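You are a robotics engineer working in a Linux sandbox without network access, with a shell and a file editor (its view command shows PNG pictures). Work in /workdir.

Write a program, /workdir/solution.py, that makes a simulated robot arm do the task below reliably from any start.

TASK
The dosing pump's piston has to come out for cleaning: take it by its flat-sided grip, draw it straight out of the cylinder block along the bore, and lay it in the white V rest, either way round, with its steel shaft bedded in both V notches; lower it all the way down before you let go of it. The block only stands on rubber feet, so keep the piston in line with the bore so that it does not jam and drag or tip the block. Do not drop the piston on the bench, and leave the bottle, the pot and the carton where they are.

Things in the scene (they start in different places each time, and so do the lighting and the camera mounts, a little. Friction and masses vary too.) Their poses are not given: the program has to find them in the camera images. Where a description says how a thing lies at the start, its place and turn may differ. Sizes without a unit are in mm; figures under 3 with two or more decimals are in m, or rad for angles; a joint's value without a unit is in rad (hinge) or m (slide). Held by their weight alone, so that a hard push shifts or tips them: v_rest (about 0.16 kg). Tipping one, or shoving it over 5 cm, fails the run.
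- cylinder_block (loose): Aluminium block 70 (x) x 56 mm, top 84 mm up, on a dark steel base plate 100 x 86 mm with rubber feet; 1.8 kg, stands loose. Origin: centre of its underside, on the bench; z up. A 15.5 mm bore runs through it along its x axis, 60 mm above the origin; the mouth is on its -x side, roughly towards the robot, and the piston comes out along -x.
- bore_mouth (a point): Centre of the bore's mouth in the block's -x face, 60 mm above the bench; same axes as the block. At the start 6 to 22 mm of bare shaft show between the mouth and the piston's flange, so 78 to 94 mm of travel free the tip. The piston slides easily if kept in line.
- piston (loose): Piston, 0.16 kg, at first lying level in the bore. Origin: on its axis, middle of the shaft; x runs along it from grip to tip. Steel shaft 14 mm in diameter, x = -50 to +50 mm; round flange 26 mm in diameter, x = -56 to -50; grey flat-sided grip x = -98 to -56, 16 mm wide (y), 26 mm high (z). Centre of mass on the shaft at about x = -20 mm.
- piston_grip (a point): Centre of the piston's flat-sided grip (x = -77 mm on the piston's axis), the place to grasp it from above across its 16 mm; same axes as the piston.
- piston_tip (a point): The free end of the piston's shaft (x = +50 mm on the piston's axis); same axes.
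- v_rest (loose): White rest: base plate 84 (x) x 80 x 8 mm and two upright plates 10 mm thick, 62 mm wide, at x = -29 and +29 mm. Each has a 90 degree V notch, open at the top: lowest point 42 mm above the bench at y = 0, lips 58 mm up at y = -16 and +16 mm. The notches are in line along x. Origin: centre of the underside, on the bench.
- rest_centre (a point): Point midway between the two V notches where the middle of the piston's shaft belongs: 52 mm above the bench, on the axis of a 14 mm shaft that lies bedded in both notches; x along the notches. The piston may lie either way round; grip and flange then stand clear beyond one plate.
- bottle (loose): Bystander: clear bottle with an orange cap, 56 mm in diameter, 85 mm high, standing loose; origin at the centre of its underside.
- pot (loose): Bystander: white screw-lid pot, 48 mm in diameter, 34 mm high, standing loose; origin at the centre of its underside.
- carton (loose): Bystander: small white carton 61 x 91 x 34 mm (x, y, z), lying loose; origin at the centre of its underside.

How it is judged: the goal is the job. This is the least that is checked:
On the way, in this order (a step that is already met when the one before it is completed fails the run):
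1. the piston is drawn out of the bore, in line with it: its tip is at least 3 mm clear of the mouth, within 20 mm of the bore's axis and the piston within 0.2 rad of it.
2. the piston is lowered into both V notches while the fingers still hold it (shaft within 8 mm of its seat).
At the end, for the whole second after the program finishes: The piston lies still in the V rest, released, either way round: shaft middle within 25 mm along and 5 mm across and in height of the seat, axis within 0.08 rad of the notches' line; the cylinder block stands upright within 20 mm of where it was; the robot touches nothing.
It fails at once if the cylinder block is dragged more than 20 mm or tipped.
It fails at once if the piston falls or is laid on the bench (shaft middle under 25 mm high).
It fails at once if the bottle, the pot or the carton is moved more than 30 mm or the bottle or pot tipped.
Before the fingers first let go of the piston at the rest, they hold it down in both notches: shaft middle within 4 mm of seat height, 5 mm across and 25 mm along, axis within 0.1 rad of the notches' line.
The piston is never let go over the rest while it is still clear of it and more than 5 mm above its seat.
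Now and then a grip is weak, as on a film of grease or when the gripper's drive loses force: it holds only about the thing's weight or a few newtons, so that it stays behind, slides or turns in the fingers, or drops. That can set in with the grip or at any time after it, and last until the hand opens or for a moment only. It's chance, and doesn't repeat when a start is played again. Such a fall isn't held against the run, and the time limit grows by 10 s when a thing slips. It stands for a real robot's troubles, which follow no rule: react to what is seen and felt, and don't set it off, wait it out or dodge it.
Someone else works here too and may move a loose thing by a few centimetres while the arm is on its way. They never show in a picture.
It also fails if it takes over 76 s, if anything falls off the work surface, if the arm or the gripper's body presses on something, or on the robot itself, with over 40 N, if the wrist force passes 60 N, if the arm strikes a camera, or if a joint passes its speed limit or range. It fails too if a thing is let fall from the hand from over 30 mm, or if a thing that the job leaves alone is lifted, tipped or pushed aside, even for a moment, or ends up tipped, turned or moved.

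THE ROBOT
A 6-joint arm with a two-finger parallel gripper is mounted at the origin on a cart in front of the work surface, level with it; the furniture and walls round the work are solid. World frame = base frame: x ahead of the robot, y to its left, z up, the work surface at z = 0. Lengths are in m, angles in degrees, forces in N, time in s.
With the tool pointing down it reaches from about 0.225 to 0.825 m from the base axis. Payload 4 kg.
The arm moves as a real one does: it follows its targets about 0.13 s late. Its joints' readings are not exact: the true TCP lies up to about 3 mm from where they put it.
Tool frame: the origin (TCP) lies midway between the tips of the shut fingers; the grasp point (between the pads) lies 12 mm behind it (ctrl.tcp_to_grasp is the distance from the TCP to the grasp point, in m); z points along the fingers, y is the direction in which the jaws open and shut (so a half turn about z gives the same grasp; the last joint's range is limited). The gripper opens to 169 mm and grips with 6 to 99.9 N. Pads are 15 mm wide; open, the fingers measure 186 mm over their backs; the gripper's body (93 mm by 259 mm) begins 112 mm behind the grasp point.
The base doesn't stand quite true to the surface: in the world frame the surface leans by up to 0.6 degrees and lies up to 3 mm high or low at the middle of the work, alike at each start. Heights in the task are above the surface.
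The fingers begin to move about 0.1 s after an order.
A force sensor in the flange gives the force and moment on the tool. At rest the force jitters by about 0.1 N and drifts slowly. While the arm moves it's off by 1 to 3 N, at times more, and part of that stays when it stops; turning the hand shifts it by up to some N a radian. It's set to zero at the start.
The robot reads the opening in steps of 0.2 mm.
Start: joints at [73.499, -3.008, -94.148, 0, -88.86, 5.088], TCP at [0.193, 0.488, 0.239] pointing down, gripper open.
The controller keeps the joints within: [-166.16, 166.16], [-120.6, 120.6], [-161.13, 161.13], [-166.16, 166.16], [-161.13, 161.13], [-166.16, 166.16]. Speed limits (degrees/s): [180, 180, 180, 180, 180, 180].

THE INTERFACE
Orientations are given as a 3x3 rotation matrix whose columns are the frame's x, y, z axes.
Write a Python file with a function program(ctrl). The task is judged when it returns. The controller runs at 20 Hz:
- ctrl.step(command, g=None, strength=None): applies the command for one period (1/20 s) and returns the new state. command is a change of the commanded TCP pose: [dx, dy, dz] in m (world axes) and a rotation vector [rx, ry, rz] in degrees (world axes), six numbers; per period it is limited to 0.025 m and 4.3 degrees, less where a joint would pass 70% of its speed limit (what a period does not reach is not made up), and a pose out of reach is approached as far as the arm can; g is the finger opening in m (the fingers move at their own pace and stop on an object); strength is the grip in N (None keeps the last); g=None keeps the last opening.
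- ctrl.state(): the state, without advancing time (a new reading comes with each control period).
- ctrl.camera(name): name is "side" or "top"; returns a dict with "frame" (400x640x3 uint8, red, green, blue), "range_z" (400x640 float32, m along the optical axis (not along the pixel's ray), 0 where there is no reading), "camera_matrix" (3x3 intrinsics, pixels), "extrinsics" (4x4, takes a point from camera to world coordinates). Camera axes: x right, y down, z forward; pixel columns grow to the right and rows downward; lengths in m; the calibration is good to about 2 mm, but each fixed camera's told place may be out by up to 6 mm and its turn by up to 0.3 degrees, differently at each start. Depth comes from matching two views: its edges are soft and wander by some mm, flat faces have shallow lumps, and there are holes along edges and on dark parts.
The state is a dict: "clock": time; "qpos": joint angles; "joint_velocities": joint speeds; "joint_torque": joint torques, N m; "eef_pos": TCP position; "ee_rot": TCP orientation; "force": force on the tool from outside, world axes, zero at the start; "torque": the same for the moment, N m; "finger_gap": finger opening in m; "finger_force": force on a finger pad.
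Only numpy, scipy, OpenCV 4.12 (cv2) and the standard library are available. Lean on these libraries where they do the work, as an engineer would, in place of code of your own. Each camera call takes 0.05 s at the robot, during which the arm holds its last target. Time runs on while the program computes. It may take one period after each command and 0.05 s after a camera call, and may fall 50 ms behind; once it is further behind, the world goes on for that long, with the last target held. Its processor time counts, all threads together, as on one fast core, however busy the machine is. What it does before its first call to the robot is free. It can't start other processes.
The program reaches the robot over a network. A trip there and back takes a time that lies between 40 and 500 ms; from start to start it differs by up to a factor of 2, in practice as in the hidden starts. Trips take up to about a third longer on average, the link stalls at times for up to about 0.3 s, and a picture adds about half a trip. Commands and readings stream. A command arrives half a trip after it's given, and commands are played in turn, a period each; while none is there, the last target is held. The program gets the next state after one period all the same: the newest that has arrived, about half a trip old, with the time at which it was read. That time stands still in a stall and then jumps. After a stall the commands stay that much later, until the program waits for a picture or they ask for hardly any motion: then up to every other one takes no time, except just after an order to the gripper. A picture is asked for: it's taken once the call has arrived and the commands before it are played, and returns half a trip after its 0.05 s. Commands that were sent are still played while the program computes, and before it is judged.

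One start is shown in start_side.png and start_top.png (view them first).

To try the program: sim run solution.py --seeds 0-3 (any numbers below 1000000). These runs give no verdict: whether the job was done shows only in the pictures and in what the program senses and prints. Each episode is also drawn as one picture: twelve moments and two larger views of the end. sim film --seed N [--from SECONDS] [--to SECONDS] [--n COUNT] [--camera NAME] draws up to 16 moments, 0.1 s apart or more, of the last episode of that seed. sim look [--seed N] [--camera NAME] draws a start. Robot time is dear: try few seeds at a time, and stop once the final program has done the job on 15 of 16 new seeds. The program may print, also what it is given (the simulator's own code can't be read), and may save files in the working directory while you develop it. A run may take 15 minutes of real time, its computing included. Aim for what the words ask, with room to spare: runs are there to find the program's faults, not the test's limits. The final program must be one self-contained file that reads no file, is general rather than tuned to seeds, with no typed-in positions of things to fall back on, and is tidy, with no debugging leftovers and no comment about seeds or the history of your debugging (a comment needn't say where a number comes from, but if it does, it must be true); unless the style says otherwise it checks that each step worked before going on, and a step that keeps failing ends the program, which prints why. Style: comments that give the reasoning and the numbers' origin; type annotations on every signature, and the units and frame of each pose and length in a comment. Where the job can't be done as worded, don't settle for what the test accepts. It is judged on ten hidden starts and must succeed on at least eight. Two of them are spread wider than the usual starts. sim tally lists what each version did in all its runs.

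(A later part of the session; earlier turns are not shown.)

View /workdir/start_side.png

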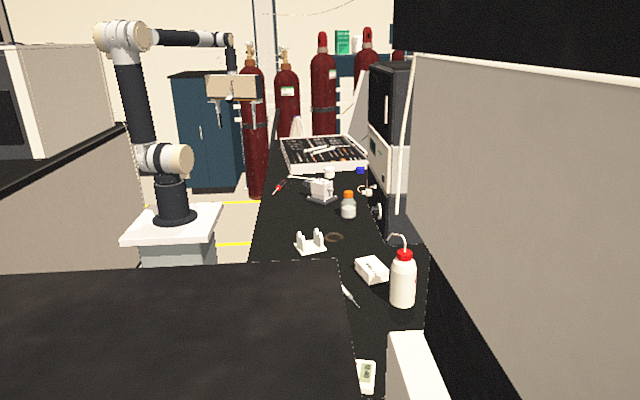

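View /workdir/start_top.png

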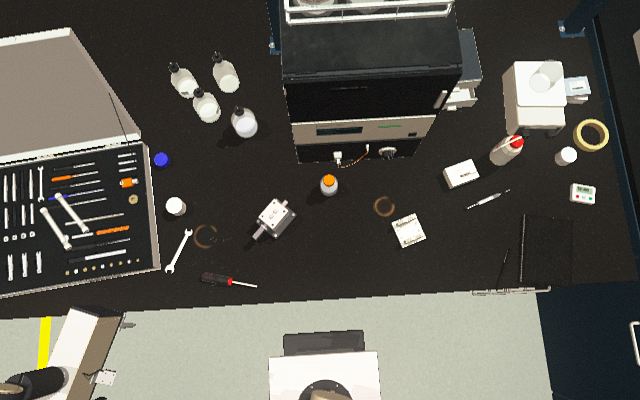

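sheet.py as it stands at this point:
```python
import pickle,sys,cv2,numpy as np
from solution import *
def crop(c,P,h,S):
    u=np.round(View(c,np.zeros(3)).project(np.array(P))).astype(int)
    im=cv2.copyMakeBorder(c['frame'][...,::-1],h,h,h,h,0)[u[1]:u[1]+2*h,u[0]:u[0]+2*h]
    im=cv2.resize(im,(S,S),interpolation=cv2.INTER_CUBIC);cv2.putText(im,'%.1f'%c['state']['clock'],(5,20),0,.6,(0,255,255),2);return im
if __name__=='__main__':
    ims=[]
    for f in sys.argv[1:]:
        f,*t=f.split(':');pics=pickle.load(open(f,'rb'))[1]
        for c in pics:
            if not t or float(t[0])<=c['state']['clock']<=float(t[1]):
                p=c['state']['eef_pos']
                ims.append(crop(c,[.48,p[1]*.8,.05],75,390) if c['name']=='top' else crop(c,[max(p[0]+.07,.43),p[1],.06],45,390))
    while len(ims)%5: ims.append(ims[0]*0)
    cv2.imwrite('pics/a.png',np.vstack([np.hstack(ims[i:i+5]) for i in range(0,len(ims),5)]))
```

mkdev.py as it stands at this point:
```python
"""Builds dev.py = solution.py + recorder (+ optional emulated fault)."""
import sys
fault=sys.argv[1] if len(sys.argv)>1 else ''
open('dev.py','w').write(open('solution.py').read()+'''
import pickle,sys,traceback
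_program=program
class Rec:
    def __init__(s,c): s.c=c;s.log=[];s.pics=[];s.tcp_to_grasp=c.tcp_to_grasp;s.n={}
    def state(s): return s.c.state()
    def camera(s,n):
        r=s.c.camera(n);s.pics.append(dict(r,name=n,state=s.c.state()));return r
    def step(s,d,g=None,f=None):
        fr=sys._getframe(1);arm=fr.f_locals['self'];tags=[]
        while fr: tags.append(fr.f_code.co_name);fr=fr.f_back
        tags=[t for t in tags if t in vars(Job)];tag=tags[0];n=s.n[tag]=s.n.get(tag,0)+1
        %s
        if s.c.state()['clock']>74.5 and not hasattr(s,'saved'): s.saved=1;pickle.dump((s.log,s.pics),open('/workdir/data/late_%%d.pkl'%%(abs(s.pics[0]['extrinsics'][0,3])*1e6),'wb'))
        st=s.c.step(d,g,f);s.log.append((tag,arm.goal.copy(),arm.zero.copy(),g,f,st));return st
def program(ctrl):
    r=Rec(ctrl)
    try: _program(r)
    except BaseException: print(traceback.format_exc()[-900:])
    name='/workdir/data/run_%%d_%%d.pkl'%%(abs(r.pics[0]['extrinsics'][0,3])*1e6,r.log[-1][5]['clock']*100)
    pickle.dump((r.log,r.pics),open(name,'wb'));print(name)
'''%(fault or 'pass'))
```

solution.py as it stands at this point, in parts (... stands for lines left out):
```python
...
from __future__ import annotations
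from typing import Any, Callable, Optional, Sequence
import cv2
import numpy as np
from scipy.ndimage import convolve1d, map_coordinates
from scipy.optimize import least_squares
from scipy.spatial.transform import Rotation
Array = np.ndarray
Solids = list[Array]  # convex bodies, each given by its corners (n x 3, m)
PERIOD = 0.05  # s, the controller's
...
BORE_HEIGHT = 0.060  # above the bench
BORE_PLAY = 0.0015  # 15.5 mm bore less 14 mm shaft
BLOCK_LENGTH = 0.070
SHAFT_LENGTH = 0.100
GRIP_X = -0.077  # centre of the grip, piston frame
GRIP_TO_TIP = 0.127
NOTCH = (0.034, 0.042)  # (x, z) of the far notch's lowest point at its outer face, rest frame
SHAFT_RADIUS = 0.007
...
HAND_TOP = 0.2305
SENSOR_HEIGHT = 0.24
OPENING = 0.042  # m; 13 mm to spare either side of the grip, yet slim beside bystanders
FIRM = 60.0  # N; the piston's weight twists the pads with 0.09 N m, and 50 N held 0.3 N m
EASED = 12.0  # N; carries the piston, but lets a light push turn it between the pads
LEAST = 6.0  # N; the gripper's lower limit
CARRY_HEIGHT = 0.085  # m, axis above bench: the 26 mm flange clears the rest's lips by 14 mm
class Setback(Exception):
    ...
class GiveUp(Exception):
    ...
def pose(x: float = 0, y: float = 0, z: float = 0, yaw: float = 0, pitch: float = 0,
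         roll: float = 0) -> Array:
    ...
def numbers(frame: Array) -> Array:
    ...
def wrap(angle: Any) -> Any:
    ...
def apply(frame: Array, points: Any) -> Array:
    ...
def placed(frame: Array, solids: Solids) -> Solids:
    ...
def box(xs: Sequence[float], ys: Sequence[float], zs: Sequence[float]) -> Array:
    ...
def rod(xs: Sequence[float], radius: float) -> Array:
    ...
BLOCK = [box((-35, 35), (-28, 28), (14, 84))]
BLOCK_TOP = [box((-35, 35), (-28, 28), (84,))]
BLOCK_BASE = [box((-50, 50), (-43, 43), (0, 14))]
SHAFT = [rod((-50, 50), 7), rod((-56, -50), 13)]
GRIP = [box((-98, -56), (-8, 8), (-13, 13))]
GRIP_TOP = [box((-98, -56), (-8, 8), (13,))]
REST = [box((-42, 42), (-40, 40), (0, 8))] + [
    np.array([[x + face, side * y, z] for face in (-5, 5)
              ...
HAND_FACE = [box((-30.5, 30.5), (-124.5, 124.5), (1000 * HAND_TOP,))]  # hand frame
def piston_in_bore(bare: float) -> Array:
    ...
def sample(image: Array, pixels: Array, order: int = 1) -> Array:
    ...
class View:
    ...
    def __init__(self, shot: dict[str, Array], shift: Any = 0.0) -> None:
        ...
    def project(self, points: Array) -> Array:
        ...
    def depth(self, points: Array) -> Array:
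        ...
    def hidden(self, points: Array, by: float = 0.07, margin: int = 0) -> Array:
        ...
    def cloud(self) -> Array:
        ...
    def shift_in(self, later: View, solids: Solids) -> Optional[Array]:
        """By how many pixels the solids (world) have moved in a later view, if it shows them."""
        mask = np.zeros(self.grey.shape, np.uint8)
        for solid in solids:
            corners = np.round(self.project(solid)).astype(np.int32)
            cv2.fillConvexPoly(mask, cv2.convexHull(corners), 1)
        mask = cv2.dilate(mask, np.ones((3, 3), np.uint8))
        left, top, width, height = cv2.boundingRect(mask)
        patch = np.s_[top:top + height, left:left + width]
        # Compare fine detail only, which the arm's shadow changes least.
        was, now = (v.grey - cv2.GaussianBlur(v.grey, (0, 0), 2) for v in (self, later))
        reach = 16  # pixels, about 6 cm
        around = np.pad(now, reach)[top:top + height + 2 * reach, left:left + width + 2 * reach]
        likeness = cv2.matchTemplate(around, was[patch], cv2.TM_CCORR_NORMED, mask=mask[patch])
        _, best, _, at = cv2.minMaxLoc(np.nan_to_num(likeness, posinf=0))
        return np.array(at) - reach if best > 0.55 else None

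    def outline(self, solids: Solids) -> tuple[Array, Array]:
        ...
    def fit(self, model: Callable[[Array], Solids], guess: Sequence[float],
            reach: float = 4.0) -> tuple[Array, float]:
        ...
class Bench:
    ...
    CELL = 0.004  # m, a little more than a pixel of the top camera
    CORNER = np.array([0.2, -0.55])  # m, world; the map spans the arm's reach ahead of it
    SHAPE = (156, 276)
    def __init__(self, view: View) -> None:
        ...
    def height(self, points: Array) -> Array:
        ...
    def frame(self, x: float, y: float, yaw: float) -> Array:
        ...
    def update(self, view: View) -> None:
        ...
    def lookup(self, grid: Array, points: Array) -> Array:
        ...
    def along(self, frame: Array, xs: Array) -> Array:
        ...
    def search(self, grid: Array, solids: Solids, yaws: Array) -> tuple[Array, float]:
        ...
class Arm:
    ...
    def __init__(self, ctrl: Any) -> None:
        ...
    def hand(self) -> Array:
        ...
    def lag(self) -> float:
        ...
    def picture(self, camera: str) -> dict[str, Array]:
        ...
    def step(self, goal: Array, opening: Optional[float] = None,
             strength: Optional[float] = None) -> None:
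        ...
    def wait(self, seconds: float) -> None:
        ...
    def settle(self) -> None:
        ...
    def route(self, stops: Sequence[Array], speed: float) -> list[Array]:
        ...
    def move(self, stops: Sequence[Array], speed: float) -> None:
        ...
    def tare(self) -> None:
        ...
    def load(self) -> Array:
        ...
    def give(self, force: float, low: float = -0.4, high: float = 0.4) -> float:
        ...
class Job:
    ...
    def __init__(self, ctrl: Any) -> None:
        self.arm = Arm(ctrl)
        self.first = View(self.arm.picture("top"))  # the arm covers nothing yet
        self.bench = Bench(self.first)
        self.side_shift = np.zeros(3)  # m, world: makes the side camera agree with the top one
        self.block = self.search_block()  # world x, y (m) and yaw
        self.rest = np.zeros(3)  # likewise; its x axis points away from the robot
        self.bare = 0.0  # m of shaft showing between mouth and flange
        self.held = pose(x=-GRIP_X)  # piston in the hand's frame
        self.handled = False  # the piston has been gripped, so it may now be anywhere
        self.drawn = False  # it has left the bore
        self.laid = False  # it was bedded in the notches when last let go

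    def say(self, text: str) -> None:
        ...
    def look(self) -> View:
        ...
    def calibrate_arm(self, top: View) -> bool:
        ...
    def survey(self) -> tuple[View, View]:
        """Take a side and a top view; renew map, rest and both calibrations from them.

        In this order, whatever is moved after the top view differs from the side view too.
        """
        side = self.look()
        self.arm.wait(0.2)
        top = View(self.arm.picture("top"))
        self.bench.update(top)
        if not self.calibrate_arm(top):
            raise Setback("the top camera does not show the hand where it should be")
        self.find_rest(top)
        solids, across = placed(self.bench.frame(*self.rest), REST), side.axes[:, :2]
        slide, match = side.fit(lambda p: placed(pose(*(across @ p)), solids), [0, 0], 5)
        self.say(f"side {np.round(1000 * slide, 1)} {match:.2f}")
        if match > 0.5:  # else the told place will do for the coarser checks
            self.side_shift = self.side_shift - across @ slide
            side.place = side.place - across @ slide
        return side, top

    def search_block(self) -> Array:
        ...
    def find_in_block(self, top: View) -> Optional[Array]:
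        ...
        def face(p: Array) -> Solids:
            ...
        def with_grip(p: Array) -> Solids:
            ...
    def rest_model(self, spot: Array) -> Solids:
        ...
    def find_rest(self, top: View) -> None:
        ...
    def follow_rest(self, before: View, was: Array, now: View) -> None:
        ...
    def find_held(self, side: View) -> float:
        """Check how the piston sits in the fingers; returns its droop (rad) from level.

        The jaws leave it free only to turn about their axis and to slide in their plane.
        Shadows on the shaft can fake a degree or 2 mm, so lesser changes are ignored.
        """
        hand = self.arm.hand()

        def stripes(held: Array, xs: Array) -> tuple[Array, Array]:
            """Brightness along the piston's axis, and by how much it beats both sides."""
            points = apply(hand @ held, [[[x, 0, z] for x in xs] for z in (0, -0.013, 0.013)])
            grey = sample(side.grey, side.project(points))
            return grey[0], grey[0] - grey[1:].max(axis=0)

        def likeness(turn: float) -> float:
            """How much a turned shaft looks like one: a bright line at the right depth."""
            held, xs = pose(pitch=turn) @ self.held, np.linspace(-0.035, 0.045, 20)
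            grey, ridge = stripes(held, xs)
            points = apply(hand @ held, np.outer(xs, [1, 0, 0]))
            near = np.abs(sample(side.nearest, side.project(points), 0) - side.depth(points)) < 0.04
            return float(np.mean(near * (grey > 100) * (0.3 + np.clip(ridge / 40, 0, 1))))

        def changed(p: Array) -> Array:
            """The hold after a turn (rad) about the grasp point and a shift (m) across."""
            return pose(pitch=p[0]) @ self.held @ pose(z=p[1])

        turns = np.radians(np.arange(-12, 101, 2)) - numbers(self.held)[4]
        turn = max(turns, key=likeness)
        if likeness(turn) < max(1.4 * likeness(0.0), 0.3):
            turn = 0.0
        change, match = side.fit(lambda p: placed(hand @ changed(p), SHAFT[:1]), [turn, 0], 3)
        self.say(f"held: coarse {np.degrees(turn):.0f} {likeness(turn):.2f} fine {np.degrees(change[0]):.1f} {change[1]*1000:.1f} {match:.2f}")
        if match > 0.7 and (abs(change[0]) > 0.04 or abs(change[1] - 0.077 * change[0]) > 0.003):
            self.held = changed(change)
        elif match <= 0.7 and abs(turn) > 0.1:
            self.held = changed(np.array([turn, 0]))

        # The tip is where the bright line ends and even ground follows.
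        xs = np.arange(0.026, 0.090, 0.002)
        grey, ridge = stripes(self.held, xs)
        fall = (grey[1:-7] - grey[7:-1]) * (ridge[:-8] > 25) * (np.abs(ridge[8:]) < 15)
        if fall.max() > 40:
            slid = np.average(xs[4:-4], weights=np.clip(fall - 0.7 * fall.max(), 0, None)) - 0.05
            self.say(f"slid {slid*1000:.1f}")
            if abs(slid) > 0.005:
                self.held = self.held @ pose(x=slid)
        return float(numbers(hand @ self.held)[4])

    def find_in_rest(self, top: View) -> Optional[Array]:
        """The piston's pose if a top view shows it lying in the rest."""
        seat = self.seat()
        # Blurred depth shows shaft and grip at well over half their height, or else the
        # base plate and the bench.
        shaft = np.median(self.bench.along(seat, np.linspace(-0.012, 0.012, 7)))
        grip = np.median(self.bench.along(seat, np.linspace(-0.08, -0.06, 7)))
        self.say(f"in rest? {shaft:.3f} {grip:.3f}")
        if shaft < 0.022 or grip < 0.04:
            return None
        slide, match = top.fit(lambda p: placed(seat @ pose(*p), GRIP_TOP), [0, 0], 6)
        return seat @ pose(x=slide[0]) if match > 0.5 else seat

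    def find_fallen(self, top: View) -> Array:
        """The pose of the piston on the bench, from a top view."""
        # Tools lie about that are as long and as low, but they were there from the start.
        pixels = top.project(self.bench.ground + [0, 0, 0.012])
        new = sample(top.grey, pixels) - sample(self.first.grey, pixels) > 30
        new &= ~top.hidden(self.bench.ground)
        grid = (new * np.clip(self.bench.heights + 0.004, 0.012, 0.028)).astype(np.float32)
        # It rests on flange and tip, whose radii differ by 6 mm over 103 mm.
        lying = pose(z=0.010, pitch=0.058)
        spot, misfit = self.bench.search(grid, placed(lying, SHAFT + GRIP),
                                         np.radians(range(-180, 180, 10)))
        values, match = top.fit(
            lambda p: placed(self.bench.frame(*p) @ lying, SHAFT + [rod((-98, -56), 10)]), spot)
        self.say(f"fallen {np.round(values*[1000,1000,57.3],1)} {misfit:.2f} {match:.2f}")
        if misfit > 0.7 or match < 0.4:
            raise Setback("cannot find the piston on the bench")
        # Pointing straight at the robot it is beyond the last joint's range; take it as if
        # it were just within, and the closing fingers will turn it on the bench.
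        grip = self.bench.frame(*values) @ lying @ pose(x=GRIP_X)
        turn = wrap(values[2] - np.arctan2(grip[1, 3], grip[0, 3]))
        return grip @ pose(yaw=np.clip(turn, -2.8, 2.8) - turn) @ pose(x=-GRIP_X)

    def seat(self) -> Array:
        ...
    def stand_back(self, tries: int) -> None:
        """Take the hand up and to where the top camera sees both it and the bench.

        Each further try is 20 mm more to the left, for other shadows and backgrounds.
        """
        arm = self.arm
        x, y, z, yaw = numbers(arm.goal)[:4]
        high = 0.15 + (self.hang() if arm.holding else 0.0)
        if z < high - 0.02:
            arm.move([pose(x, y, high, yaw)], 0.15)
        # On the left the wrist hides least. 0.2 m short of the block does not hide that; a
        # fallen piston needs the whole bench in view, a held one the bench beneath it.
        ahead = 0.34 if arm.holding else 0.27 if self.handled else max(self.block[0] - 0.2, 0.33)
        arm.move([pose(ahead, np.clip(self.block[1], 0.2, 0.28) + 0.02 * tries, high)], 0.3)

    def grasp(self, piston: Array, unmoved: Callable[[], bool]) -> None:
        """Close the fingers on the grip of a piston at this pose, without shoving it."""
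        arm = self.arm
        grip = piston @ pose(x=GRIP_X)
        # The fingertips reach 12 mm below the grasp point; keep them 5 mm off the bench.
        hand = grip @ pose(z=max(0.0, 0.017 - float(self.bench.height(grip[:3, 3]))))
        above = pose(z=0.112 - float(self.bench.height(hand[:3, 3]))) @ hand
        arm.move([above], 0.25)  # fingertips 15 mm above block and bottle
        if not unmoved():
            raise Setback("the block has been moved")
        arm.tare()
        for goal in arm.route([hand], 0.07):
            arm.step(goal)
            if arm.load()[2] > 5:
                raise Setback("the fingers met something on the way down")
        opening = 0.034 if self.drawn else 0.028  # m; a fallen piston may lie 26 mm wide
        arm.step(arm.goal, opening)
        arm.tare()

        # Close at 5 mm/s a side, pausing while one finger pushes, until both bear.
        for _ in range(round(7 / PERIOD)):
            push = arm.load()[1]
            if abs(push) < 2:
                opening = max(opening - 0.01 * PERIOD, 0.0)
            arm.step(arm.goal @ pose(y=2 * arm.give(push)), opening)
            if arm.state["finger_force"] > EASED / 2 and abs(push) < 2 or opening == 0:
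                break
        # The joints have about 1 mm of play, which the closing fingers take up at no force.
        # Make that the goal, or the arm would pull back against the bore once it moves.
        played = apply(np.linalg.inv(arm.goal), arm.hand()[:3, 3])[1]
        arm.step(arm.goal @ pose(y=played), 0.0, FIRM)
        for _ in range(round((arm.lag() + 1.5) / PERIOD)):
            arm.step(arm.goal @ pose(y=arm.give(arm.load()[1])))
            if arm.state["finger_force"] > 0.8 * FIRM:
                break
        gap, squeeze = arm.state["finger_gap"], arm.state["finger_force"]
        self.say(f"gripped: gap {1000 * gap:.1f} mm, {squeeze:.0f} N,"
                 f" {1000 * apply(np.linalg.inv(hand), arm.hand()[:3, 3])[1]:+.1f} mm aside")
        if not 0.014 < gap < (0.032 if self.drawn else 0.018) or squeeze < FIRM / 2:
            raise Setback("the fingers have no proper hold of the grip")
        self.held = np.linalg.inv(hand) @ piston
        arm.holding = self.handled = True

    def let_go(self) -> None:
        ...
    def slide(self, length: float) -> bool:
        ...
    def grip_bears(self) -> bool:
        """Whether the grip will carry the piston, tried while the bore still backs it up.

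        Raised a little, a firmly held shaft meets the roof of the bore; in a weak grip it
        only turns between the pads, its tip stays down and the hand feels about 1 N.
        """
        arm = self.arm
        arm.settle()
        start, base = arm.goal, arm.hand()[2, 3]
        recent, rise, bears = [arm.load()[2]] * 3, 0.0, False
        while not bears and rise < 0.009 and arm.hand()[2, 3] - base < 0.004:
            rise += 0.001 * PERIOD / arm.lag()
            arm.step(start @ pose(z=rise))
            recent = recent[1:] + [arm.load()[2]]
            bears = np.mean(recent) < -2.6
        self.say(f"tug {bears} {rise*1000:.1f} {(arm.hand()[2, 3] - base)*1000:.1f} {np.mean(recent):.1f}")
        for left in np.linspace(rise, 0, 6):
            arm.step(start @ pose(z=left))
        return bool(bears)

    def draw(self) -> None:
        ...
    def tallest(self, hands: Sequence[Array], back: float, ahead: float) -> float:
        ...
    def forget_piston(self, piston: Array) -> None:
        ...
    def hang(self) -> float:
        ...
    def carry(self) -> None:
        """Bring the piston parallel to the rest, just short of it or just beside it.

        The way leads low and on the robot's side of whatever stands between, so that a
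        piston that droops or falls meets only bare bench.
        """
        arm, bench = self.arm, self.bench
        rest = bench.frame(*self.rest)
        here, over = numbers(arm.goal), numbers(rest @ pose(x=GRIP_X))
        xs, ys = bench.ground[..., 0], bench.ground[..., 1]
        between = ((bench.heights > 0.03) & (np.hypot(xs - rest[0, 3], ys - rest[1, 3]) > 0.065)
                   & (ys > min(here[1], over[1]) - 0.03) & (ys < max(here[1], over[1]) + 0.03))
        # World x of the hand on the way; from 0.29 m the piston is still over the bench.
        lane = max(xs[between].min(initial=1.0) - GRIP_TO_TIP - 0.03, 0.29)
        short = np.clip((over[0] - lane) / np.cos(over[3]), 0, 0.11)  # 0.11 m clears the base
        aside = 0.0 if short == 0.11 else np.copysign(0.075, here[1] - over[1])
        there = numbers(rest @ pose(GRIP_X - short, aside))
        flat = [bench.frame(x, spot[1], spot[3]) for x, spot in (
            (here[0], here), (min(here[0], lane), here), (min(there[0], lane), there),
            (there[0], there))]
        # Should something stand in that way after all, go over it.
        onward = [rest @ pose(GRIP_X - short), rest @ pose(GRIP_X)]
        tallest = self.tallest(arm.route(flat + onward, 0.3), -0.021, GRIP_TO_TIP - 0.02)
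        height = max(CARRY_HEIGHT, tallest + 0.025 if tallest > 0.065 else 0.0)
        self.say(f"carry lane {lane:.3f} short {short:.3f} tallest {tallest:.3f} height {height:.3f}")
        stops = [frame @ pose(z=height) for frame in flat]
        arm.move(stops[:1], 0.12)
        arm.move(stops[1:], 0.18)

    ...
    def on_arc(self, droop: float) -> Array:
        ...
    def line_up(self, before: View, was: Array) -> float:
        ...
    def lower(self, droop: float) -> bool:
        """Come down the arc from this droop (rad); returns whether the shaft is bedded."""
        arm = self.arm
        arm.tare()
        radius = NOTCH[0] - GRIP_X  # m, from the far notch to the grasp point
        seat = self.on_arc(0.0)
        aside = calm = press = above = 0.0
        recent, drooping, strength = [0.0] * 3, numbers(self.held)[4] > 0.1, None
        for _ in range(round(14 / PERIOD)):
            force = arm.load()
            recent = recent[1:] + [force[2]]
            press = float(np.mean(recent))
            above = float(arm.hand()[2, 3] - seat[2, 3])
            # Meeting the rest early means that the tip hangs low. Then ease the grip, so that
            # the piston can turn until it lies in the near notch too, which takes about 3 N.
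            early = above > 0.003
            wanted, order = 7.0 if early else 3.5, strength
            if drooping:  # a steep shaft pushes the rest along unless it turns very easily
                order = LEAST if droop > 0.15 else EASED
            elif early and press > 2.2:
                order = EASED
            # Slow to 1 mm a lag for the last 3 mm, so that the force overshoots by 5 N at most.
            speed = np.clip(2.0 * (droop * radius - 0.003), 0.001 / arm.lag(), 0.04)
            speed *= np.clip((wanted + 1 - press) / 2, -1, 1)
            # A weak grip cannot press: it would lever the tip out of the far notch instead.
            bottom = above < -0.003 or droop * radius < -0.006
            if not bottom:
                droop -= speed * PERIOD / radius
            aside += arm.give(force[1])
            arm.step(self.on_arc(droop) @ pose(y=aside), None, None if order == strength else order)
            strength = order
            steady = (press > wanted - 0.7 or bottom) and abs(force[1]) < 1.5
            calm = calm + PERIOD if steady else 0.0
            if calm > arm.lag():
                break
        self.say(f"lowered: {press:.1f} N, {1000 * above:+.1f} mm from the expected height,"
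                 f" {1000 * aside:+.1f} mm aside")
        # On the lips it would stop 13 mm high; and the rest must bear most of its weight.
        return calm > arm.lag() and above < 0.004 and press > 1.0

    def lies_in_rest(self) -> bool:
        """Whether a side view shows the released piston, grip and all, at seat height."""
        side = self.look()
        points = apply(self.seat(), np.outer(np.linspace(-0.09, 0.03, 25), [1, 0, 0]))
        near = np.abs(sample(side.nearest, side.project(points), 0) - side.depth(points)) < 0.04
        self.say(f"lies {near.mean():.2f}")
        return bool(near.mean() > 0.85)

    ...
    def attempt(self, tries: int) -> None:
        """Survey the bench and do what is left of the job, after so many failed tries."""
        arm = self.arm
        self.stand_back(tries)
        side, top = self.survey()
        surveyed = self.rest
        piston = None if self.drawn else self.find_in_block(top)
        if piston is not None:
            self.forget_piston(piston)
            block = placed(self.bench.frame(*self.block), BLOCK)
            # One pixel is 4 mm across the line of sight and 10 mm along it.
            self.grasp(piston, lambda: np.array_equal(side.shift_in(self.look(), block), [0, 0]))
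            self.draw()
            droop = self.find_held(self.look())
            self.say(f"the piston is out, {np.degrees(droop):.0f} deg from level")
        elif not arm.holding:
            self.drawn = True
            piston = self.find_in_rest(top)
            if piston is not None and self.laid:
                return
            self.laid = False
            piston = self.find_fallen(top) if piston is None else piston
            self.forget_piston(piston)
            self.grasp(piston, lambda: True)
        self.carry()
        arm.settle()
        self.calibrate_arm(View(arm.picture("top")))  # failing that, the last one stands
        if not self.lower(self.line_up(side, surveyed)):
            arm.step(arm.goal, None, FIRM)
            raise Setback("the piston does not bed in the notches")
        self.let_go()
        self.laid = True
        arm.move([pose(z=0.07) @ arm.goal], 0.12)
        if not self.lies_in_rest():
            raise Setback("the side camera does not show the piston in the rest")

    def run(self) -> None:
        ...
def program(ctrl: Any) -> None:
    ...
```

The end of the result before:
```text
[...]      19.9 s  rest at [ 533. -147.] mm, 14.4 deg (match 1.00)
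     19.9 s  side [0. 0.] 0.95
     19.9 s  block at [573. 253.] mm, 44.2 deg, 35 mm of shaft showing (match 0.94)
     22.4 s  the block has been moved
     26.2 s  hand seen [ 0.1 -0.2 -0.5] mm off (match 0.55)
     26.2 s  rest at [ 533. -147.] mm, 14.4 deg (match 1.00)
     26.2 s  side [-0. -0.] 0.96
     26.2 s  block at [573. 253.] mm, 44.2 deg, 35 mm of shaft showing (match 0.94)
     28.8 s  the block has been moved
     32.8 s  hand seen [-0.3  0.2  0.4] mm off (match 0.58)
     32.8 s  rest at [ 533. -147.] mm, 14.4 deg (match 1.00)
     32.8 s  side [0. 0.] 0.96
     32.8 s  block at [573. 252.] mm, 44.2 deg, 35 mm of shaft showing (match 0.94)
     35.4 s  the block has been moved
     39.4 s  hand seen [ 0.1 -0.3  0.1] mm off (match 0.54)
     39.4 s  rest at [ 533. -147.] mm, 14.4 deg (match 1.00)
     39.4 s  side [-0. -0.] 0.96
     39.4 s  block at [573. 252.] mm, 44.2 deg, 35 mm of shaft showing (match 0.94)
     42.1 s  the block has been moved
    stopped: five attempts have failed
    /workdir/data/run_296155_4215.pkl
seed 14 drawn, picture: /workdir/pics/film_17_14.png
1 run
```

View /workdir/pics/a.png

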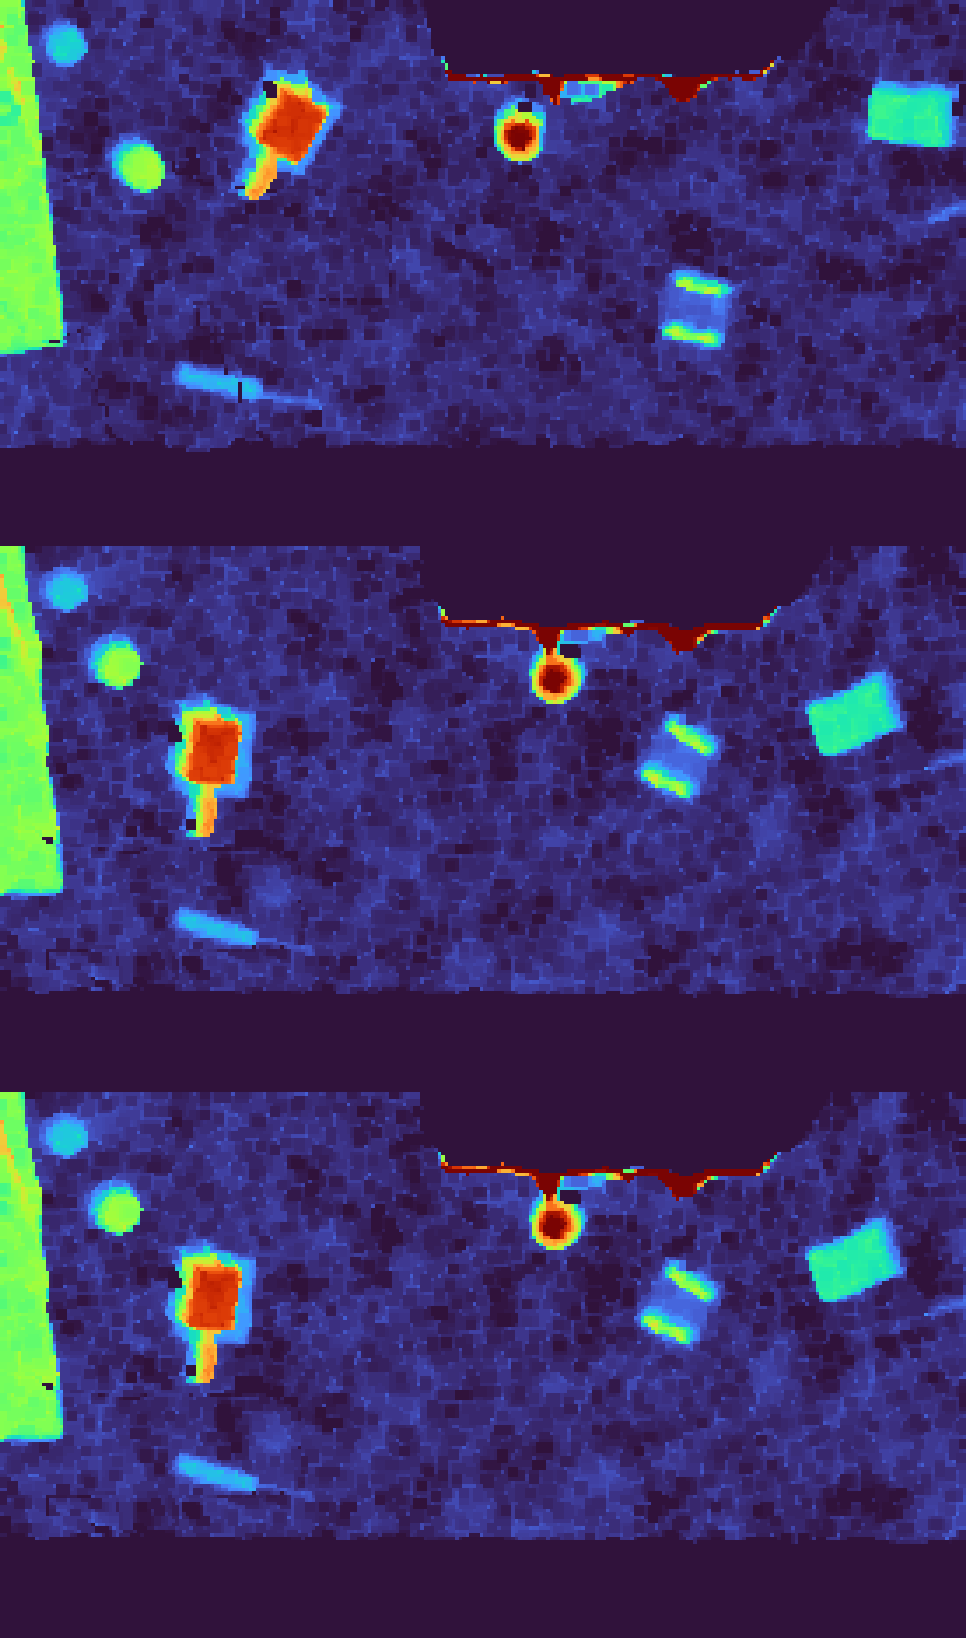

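```bash
cd /workdir; python3 - <<'E'
from sheet import *
pics=[p for p in pickle.load(open('data/run_296155_4215.pkl','rb'))[1] if p['name']=='side']
cv2.imwrite('pics/a.png',np.hstack([crop(c,[.56,.25,.06],30,480) for c in pics[:4]]))
E
```

View /workdir/pics/a.png

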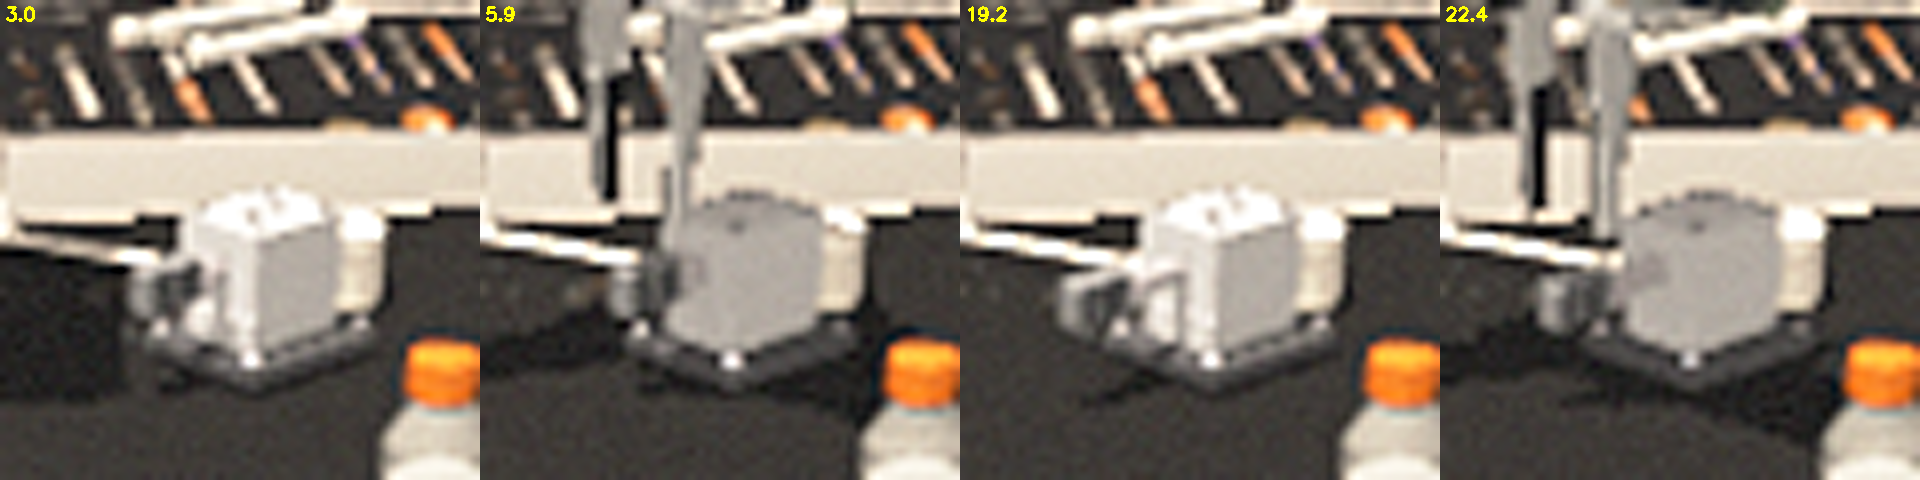

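```bash
cd /workdir; cat > t8.py <<'E'
from solution import *
import pickle,glob,copy
def ncc(a,b,solids,log):
    mask=np.zeros(a.grey.shape,np.uint8)
    for s in solids: cv2.fillConvexPoly(mask,cv2.convexHull(np.round(a.project(s)).astype(np.int32)),1)
    mask=cv2.dilate(mask,np.ones((3,3),np.uint8));l,t,w,h=cv2.boundingRect(mask);P=np.s_[t:t+h,l:l+w]
    g=[np.log(v.grey+20) if log else v.grey for v in (a,b)]
    was,now=(x-cv2.GaussianBlur(x,(0,0),2) for x in g);r=16
    L=cv2.matchTemplate(np.pad(now,r)[t:t+h+2*r,l:l+w+2*r],was[P],cv2.TM_CCORR_NORMED,mask=mask[P]);_,best,_,at=cv2.minMaxLoc(L)
    return '%.2f/%.2f@%d,%d'%(L[r,r],best,at[0]-r,at[1]-r),mask
for f in sorted(glob.glob('data/run*')+glob.glob('old/run*')):
    log,pics=pickle.load(open(f,'rb'));j=Job.__new__(Job);v=View(pics[0]);j.bench=Bench(v);j.block=j.search_block();j.handled=False;j.say=lambda t:0;j.find_in_block(v)
    S=[View(p) for p in pics if p['name']=='side']
    for k in ([0,2] if '296155' in f else [0]):
      for name,sol,lg in (('blk',BLOCK,0),('all',BLOCK+BLOCK_BASE,0),('log',BLOCK+BLOCK_BASE,1)):
        sol=placed(j.bench.frame(*j.block),sol);t,m=ncc(S[k],S[k+1],sol,lg);out=[t]
        _,m=ncc(S[k],S[k+1],placed(j.bench.frame(*j.block),BLOCK+BLOCK_BASE),0)
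        for d in ((0,1),(0,-2),(3,0),(-4,1)):
            v=copy.copy(S[k+1]);g=np.where(m>0,np.float32(70),v.grey);v.grey=np.where(np.roll(m,d[::-1],(0,1))>0,np.roll(v.grey,d[::-1],(0,1)),g);out.append(ncc(S[k],v,sol,lg)[0])
        if name!='blk' or '296155' in f: print(f[-16:],name,*out)
E
python3 t8.py
```

```text
_294146_3515.pkl all 1.00/1.00@0,0 0.41/0.99@0,1 0.13/0.98@0,-2 0.18/0.94@3,0 0.05/0.97@-4,1
_294146_3515.pkl log 0.99/0.99@0,0 0.41/0.99@0,1 0.16/0.98@0,-2 0.18/0.92@3,0 0.04/0.97@-4,1
_296155_4215.pkl blk 0.51/0.51@0,0 0.18/0.47@0,1 0.17/0.49@0,-2 -0.19/0.52@3,0 -0.02/0.45@-4,1
_296155_4215.pkl all 0.60/0.60@0,0 0.15/0.57@0,1 0.09/0.59@0,-2 -0.20/0.60@3,0 -0.00/0.56@-4,1
_296155_4215.pkl log 0.67/0.67@0,0 0.13/0.66@0,1 0.01/0.67@0,-2 -0.23/0.65@3,0 0.04/0.64@-4,1
_296155_4215.pkl blk 0.49/0.49@0,0 0.17/0.45@0,1 0.07/0.48@0,-2 -0.20/0.49@3,0 -0.04/0.44@-4,1
_296155_4215.pkl all 0.54/0.54@0,0 0.15/0.51@0,1 0.03/0.55@0,-2 -0.18/0.53@3,0 -0.02/0.49@-4,1
_296155_4215.pkl log 0.60/0.60@0,0 0.11/0.58@0,1 -0.05/0.62@0,-2 -0.21/0.59@3,0 0.02/0.57@-4,1
_297326_3388.pkl all 1.00/1.00@0,0 0.39/0.99@0,1 0.19/0.98@0,-2 0.25/0.98@3,0 -0.16/0.94@-4,1
_297326_3388.pkl log 0.99/0.99@0,0 0.37/0.99@0,1 0.16/0.98@0,-2 0.25/0.98@3,0 -0.17/0.93@-4,1
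_297326_4994.pkl all 1.00/1.00@0,0 0.40/0.99@0,1 0.19/0.98@0,-2 0.25/0.98@3,0 -0.16/0.94@-4,1
_297326_4994.pkl log 0.99/0.99@0,0 0.38/0.99@0,1 0.16/0.97@0,-2 0.25/0.97@3,0 -0.17/0.93@-4,1
_301165_3578.pkl all 0.99/0.99@0,0 0.35/0.98@0,1 0.06/0.96@0,-2 0.06/0.95@3,0 0.07/0.94@-4,1
_301165_3578.pkl log 0.99/0.99@0,0 0.39/0.98@0,1 0.12/0.95@0,-2 0.08/0.95@3,0 0.07/0.92@-4,1
_301165_3816.pkl all 0.99/0.99@0,0 0.35/0.98@0,1 0.06/0.95@0,-2 0.07/0.95@3,0 0.07/0.93@-4,1
_301165_3816.pkl log 0.99/0.99@0,0 0.38/0.98@0,1 0.13/0.95@0,-2 0.08/0.94@3,0 0.07/0.92@-4,1
_321112_3788.pkl all 0.99/0.99@0,0 0.43/0.97@0,1 -0.07/0.96@0,-2 0.17/0.96@3,0 0.14/0.94@-4,1
_321112_3788.pkl log 0.98/0.98@0,0 0.40/0.96@0,1 -0.04/0.95@0,-2 0.12/0.95@3,0 0.11/0.93@-4,1
_294146_5528.pkl all 1.00/1.00@0,0 0.41/0.99@0,1 0.12/0.98@0,-2 0.19/0.94@3,0 0.05/0.97@-4,1
_294146_5528.pkl log 0.99/0.99@0,0 0.41/0.99@0,1 0.15/0.98@0,-2 0.18/0.92@3,0 0.05/0.97@-4,1
_295388_4645.pkl all 0.89/0.89@0,0 0.41/0.88@0,1 0.02/0.85@0,-2 0.25/0.88@3,0 0.15/0.84@-4,1
_295388_4645.pkl log 0.90/0.90@0,0 0.39/0.89@0,1 0.01/0.85@0,-2 0.22/0.89@3,0 0.12/0.85@-4,1
_296559_4029.pkl all 0.93/0.93@0,0 0.26/0.91@0,1 -0.06/0.91@0,-2 0.13/0.91@3,0 0.03/0.87@-4,1
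_296559_4029.pkl log 0.93/0.93@0,0 0.30/0.92@0,1 -0.06/0.93@0,-2 0.17/0.91@3,0 0.05/0.89@-4,1
_304344_4105.pkl all 1.00/1.00@0,0 0.47/0.99@0,1 0.11/0.97@0,-2 0.09/0.98@3,0 0.02/0.96@-4,1
_304344_4105.pkl log 0.99/0.99@0,0 0.43/0.98@0,1 0.12/0.96@0,-2 0.07/0.97@3,0 -0.03/0.96@-4,1
_309191_6809.pkl all 0.94/0.94@0,0 0.50/0.92@0,1 0.17/0.90@0,-2 -0.06/0.93@3,0 0.09/0.91@-4,1
_309191_6809.pkl log 0.95/0.95@0,0 0.52/0.93@0,1 0.21/0.91@0,-2 -0.06/0.94@3,0 0.07/0.91@-4,1
```

```bash
cd /workdir; python3 - <<'E'
import re
s=open('solution.py').read()
def rep(a,b):
    global s
    assert s.count(a)==1,(s.count(a),a); s=s.replace(a,b)
def drop(start):
    global s
    L=s.split('\n');k=[i for i,l in enumerate(L) if l.strip().startswith(start)];assert len(k)==1,(start,k);del L[k[0]];s='\n'.join(L)
for d in ('self.say(f"side {','self.say(f"held: ','self.say(f"slid ','self.say(f"in rest? ','self.say(f"tug ','self.say(f"carry lane','self.say(f"lies ','self.say(f"fallen '): drop(d)
rep('''        # Compare fine detail only, which the arm's shadow changes least.
        was, now = (v.grey - cv2.GaussianBlur(v.grey, (0, 0), 2) for v in (self, later))
''','''        # Compare the fine detail of log brightness, which the arm's shadow changes least:
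        # wholly shaded, the block still scored 0.6 in its place and 0.13 a pixel beside it.
        logs = [np.log(view.grey + 20) for view in (self, later)]
        was, now = (image - cv2.GaussianBlur(image, (0, 0), 2) for image in logs)
''')
rep("if best > 0.55 else None","if best > 0.35 else None")
rep('''        self.handled = False''','''        self.alarm: Optional[Array] = None  # self.block when it last seemed to have moved
        self.handled = False''')
rep("0.27 if self.handled else max(self.block[0] - 0.2, 0.33)","0.27 if self.handled else near")
rep('''        ahead = 0.34 if''','''        near = np.clip(self.block[0] - 0.21, 0.33, 0.44)  # m, world x
        ahead = 0.34 if''')
rep('''    def grasp(self, piston: Array, unmoved: Callable[[], bool]) -> None:
        """Close the fingers on the grip of a piston at this pose, without shoving it."""
        arm = self.arm
        grip = piston @ pose(x=GRIP_X)
        # The fingertips reach 12 mm below the grasp point; keep them 5 mm off the bench.
        hand = grip @ pose(z=max(0.0, 0.017 - float(self.bench.height(grip[:3, 3]))))
        above = pose(z=0.112 - float(self.bench.height(hand[:3, 3]))) @ hand
        arm.move([above], 0.25)  # fingertips 15 mm above block and bottle
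        if not unmoved():
            raise Setback("the block has been moved")
        arm.tare()
''','''    def hover(self, piston: Array) -> None:
        """Go over the grip of a piston at this pose, fingertips 15 mm above block and bottle."""
        self.forget_piston(piston)
        grip = piston @ pose(x=GRIP_X)
        self.arm.move([pose(z=0.112 - float(self.bench.height(grip[:3, 3]))) @ grip], 0.25)

    def check_block(self, before: View) -> None:
        """Make sure that the block still stands where a side view showed it."""
        if self.alarm is not None and np.linalg.norm(self.block[:2] - self.alarm[:2]) < 0.004:
            return  # the top camera has shown the last alarm to be false
        solids = placed(self.bench.frame(*self.block), BLOCK + BLOCK_BASE)
        # One pixel is 4 mm across the line of sight and 10 mm along it.
        if not np.array_equal(before.shift_in(self.look(), solids), [0, 0]):
            self.alarm = self.block
            raise Setback("the block seems to have been moved")

    def grasp(self, piston: Array) -> None:
        """From above, close the fingers on a piston at this pose without shoving it."""
        arm = self.arm
        grip = piston @ pose(x=GRIP_X)
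        # The fingertips reach 12 mm below the grasp point; keep them 5 mm off the bench.
        hand = grip @ pose(z=max(0.0, 0.017 - float(self.bench.height(grip[:3, 3]))))
        arm.tare()
''')
rep('''            if arm.load()[2] > 5:
''','''            if arm.load()[2] > 5:  # N; moving alone reads up to 3
''')
rep('''            if arm.state["finger_force"] > EASED / 2 and abs(push) < 2 or opening == 0:''','''            if (arm.state["finger_force"] > EASED / 2 and abs(push) < 2) or opening == 0:''')
rep('''            self.forget_piston(piston)
            block = placed(self.bench.frame(*self.block), BLOCK)
            # One pixel is 4 mm across the line of sight and 10 mm along it.
            self.grasp(piston, lambda: np.array_equal(side.shift_in(self.look(), block), [0, 0]))
''','''            self.hover(piston)
            self.check_block(side)
            self.grasp(piston)
''')
rep('''            self.forget_piston(piston)
            self.grasp(piston, lambda: True)
''','''            self.hover(piston)
            self.grasp(piston)
''')
rep("between = ((bench.heights > 0.03)","between = ((bench.heights > 0.04)")
rep('''        height = max(CARRY_HEIGHT, tallest + 0.025 if tallest > 0.065 else 0.0)
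''','''        floor = tallest if tallest > 0.065 else -0.01  # the 58 mm rest is allowed for already
        height = max(CARRY_HEIGHT, floor + 0.025 + self.hang())
''')
rep('''            # A weak grip cannot press: it would lever the tip out of the far notch instead.
            bottom = above < -0.003 or droop * radius < -0.006
''','''            # A weak grip cannot press: it would lever the tip out of the far notch instead.
            # So go at most 2 mm too low once the rest bears the weight, else 7 mm.
            bottom = (above < -np.interp(press, [0.3, 1.4], [0.007, 0.002])
                      or droop * radius < -0.009)
''')
rep('''        # On the lips it would stop 13 mm high; and the rest must bear most of its weight.
        return calm > arm.lag() and above < 0.004 and press > 1.0''','''        # On the lips it would stop 13 mm high, and with no rest there it would feel nothing.
        return calm > arm.lag() and above < 0.004 and press > 0.6''')
rep('''        if misfit > 0.7 or match < 0.4:
            raise Setback("cannot find the piston on the bench")
''','''        if misfit > 0.7 or match < 0.4:
            raise Setback("cannot find the piston on the bench")
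        self.say(f"piston on the bench at {np.round(1000 * values[:2])} mm,"
                 f" {np.degrees(values[2]):.0f} deg (match {match:.2f})")
''')
rep('''            self.say(f"the piston is out, {np.degrees(droop):.0f} deg from level")''','''            self.say(f"the piston is out, {abs(np.degrees(droop)):.0f} deg from level")''')
open('solution.py','w').write(s)
E
python3 mkdev.py; cat >> dev.py <<'E'
_gb=Job.grip_bears
def gb(self):
    if not hasattr(self,'once'):
        self.once=1; return False
    return _gb(self)
Job.grip_bears=gb
E
sim run dev.py --seeds 14; python3 mkdev.py;  sim run dev.py --seeds 15-18
```

```text
seed 14: ran (52.02 s, 0.51 s of it while the program computed)
  peaks (forces smoothed over 0.04 s; joint_speed as a share of its limit): {'wrist_N': 6.56, 'joint_speed': 0.49}
  printed:
      3.7 s  hand seen [-2.9  6.6  2.8] mm off (match 0.57)
      3.7 s  rest at [ 533. -147.] mm, 14.4 deg (match 1.00)
      3.7 s  block at [572. 252.] mm, 44.1 deg, 12 mm of shaft showing (match 0.92)
     10.4 s  gripped: gap 15.8 mm, 59 N, -0.3 mm aside
     15.3 s  the grip is too weak to carry the piston
     20.1 s  hand seen [ 0.4 -1.2  1.2] mm off (match 0.56)
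     20.1 s  rest at [ 533. -147.] mm, 14.4 deg (match 1.00)
     20.1 s  block at [573. 253.] mm, 44.2 deg, 34 mm of shaft showing (match 0.94)
     27.4 s  gripped: gap 15.8 mm, 60 N, -0.6 mm aside
     35.4 s  the piston is out, 0 deg from level
     39.1 s  hand seen [ 1.3  2.1 -1.4] mm off (match 0.58)
     48.0 s  lowered: 8.3 N, -2.0 mm from the expected height, +0.0 mm aside
     50.6 s  done: the piston lies in the rest
    /workdir/data/run_296155_5014.pkl
seed 14 drawn, picture: /workdir/pics/film_18_14.png
1 run
seed 15: ran (40.63 s, 0.62 s of it while the program computed)
  peaks (forces smoothed over 0.04 s; joint_speed as a share of its limit): {'wrist_N': 5.45, 'joint_speed': 0.21}
  printed:
      4.1 s  hand seen [-0.5  2.4  5.2] mm off (match 0.59)
      4.1 s  rest at [ 575. -314.] mm, 15.7 deg (match 0.96)
      4.1 s  block at [619. 284.] mm, -29.5 deg, 12 mm of shaft showing (match 0.92)
     11.5 s  gripped: gap 15.6 mm, 60 N, +1.0 mm aside
     19.7 s  the piston is out, 0 deg from level
     26.9 s  hand seen [ 0.7  2.3 -1. ] mm off (match 0.44)
     36.2 s  lowered: 5.0 N, +0.1 mm from the expected height, -0.4 mm aside
     39.1 s  done: the piston lies in the rest
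    /workdir/data/run_299913_3852.pkl
seed 16: ran (36.77 s, 0.43 s of it while the program computed)
  peaks (forces smoothed over 0.04 s; joint_speed as a share of its limit): {'wrist_N': 5.97, 'joint_speed': 0.2}; upsets: ['v_rest was moved 20 mm at 21.7 s']
  printed:
      3.6 s  hand seen [-3.2 -2.9  0.5] mm off (match 0.57)
      3.6 s  rest at [ 612. -310.] mm, -18.1 deg (match 0.98)
      3.6 s  block at [569. 205.] mm, 7.1 deg, 12 mm of shaft showing (match 0.93)
     10.3 s  gripped: gap 15.6 mm, 60 N, +1.1 mm aside
     18.0 s  the piston is out, 0 deg from level
     23.7 s  hand seen [ 0.4 -0.3  1.5] mm off (match 0.54)
     24.4 s  the rest has been moved to [ 631. -315.] mm, -18.3 deg (match 0.76)
     32.9 s  lowered: 6.7 N, -0.7 mm from the expected height, +0.0 mm aside
     35.4 s  done: the piston lies in the rest
    /workdir/data/run_294026_3490.pkl
seed 17: ran (36.16 s, 0.55 s of it while the program computed)
  peaks (forces smoothed over 0.04 s; joint_speed as a share of its limit): {'wrist_N': 6.25, 'joint_speed': 0.21}
  printed:
      4.0 s  hand seen [-4.7  3.3 -0.1] mm off (match 0.59)
      4.0 s  rest at [ 400. -235.] mm, 0.8 deg (match 1.00)
      4.0 s  block at [592.  10.] mm, 0.5 deg, 16 mm of shaft showing (match 0.92)
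     11.0 s  gripped: gap 15.6 mm, 60 N, +0.0 mm aside
     18.9 s  the piston is out, 0 deg from level
     22.6 s  hand seen [ 0.5  0.2 -1.3] mm off (match 0.46)
     32.0 s  lowered: 7.6 N, -1.5 mm from the expected height, -0.1 mm aside
     34.7 s  done: the piston lies in the rest
    /workdir/data/run_317063_3418.pkl
seed 18: ran (37.3 s, 0.7 s of it while the program computed)
  peaks (forces smoothed over 0.04 s; joint_speed as a share of its limit): {'wrist_N': 5.78, 'joint_speed': 0.19}; upsets: ['v_rest was moved 35 mm at 22.4 s']
  printed:
      3.9 s  hand seen [ 2.6  4.6 -3. ] mm off (match 0.52)
      3.9 s  rest at [ 469. -287.] mm, -10.9 deg (match 1.00)
      3.9 s  block at [624. 234.] mm, -4.0 deg, 6 mm of shaft showing (match 0.94)
     10.6 s  gripped: gap 15.6 mm, 60 N, +0.2 mm aside
     18.9 s  the piston is out, 0 deg from level
     24.1 s  hand seen [ 0.2  0.8 -2.5] mm off (match 0.59)
     25.0 s  the rest has been moved to [ 499. -270.] mm, -10.2 deg (match 0.94)
     33.4 s  lowered: 7.2 N, -1.2 mm from the expected height, -0.1 mm aside
     35.9 s  done: the piston lies in the rest
    /workdir/data/run_291050_3538.pkl
seed 15 drawn, picture: /workdir/pics/film_22_15.png
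seed 16 drawn, picture: /workdir/pics/film_22_16.png
seed 17 drawn, picture: /workdir/pics/film_22_17.png
seed 18 drawn, picture: /workdir/pics/film_22_18.png
4 run
```

```bash
cd /workdir; cat > st.py <<'E'
from sheet import *
import glob,os
fs=sorted(glob.glob('data/run*'),key=os.path.getmtime)[-int(sys.argv[1]):];ims=[]
for f in fs:
    log,pics=pickle.load(open(f,'rb'))
    W=lambda l:np.r_[(l[5]['force']-l[2][:3])@l[1][:3,:3],(l[5]['torque']-l[2][3:])@l[1][:3,:3]]
    sl=np.array([W(l) for l in log if l[0] in('slide','grip_bears')]);lo=np.array([W(l) for l in log if l[0]=='lower']);e=lo[-6:].mean(0)
    print(f[-16:],'bore: drag %.1f side %.1f vert %.1f'%(abs(sl[:,0]).max(),abs(sl[:,3]).max()/.24,abs(sl[:,2]).max()),'| seat Fz %.1f side %.1f cop %.0f mm'%(e[2],e[3]/.24,-(e[4]+.24*e[0])/e[2]*1e3))
    p=pics[-1]['state']['eef_pos'];ims.append(crop(pics[-1],[p[0]+.06,p[1],.05],30,380))
while len(ims)%5: ims.append(ims[0]*0)
cv2.imwrite('pics/a.png',np.vstack([np.hstack(ims[i:i+5]) for i in range(0,len(ims),5)]))
E
python3 st.py 5; sim tally
```

View /workdir/pics/a.png

```text
_296155_5014.pkl bore: drag 1.2 side 3.6 vert 6.4 | seat Fz 7.9 side 0.8 cop 36 mm
_317063_3418.pkl bore: drag 1.1 side 1.2 vert 5.8 | seat Fz 7.1 side -0.5 cop 58 mm
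_291050_3538.pkl bore: drag 0.9 side 1.5 vert 6.0 | seat Fz 6.9 side -0.3 cop 61 mm
_294026_3490.pkl bore: drag 1.0 side 1.7 vert 5.9 | seat Fz 6.4 side 0.5 cop 56 mm
_299913_3852.pkl bore: drag 2.2 side 2.4 vert 5.3 | seat Fz 4.9 side -0.7 cop 61 mm
version 1, cap.py: 2 runs, on seeds 0-1; peak wrist force 0 N, highest fall 0 mm, largest shift of a thing to be left alone 0 mm
version 2, exp1.py: 1 runs, on seeds 3; peak wrist force 4 N, highest fall 0 mm, largest shift of a thing to be left alone 0 mm
version 3, exp2.py: 1 runs, on seeds 4; peak wrist force 9 N, highest fall 0 mm, largest shift of a thing to be left alone 0 mm
version 4, dev.py: 2 runs, on seeds 5-6; peak wrist force 8 N, highest fall 0 mm, largest shift of a thing to be left alone 0 mm
version 5, dev.py: 4 runs, on seeds 7-10; peak wrist force 7 N, highest fall 0 mm, largest shift of a thing to be left alone 0 mm
version 6, dev.py: 4 runs, on seeds 7,9,11-12; peak wrist force 6 N, highest fall 0 mm, largest shift of a thing to be left alone 0 mm
version 7, dev.py: 1 runs, on seeds 11; peak wrist force 7 N, highest fall 45 mm, largest shift of a thing to be left alone 0 mm
version 8, dev.py: 1 runs, on seeds 12; peak wrist force 6 N, highest fall 4 mm, largest shift of a thing to be left alone 0 mm
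version 9, dev.py: 1 runs, on seeds 14; peak wrist force 4 N, highest fall 0 mm, largest shift of a thing to be left alone 0 mm
version 10, dev.py: 1 runs, on seeds 14; peak wrist force 7 N, highest fall 0 mm, largest shift of a thing to be left alone 0 mm
version 11, dev.py: 4 runs, on seeds 15-18; peak wrist force 6 N, highest fall 0 mm, largest shift of a thing to be left alone 0 mm
The program as it stands hasn't run.
```

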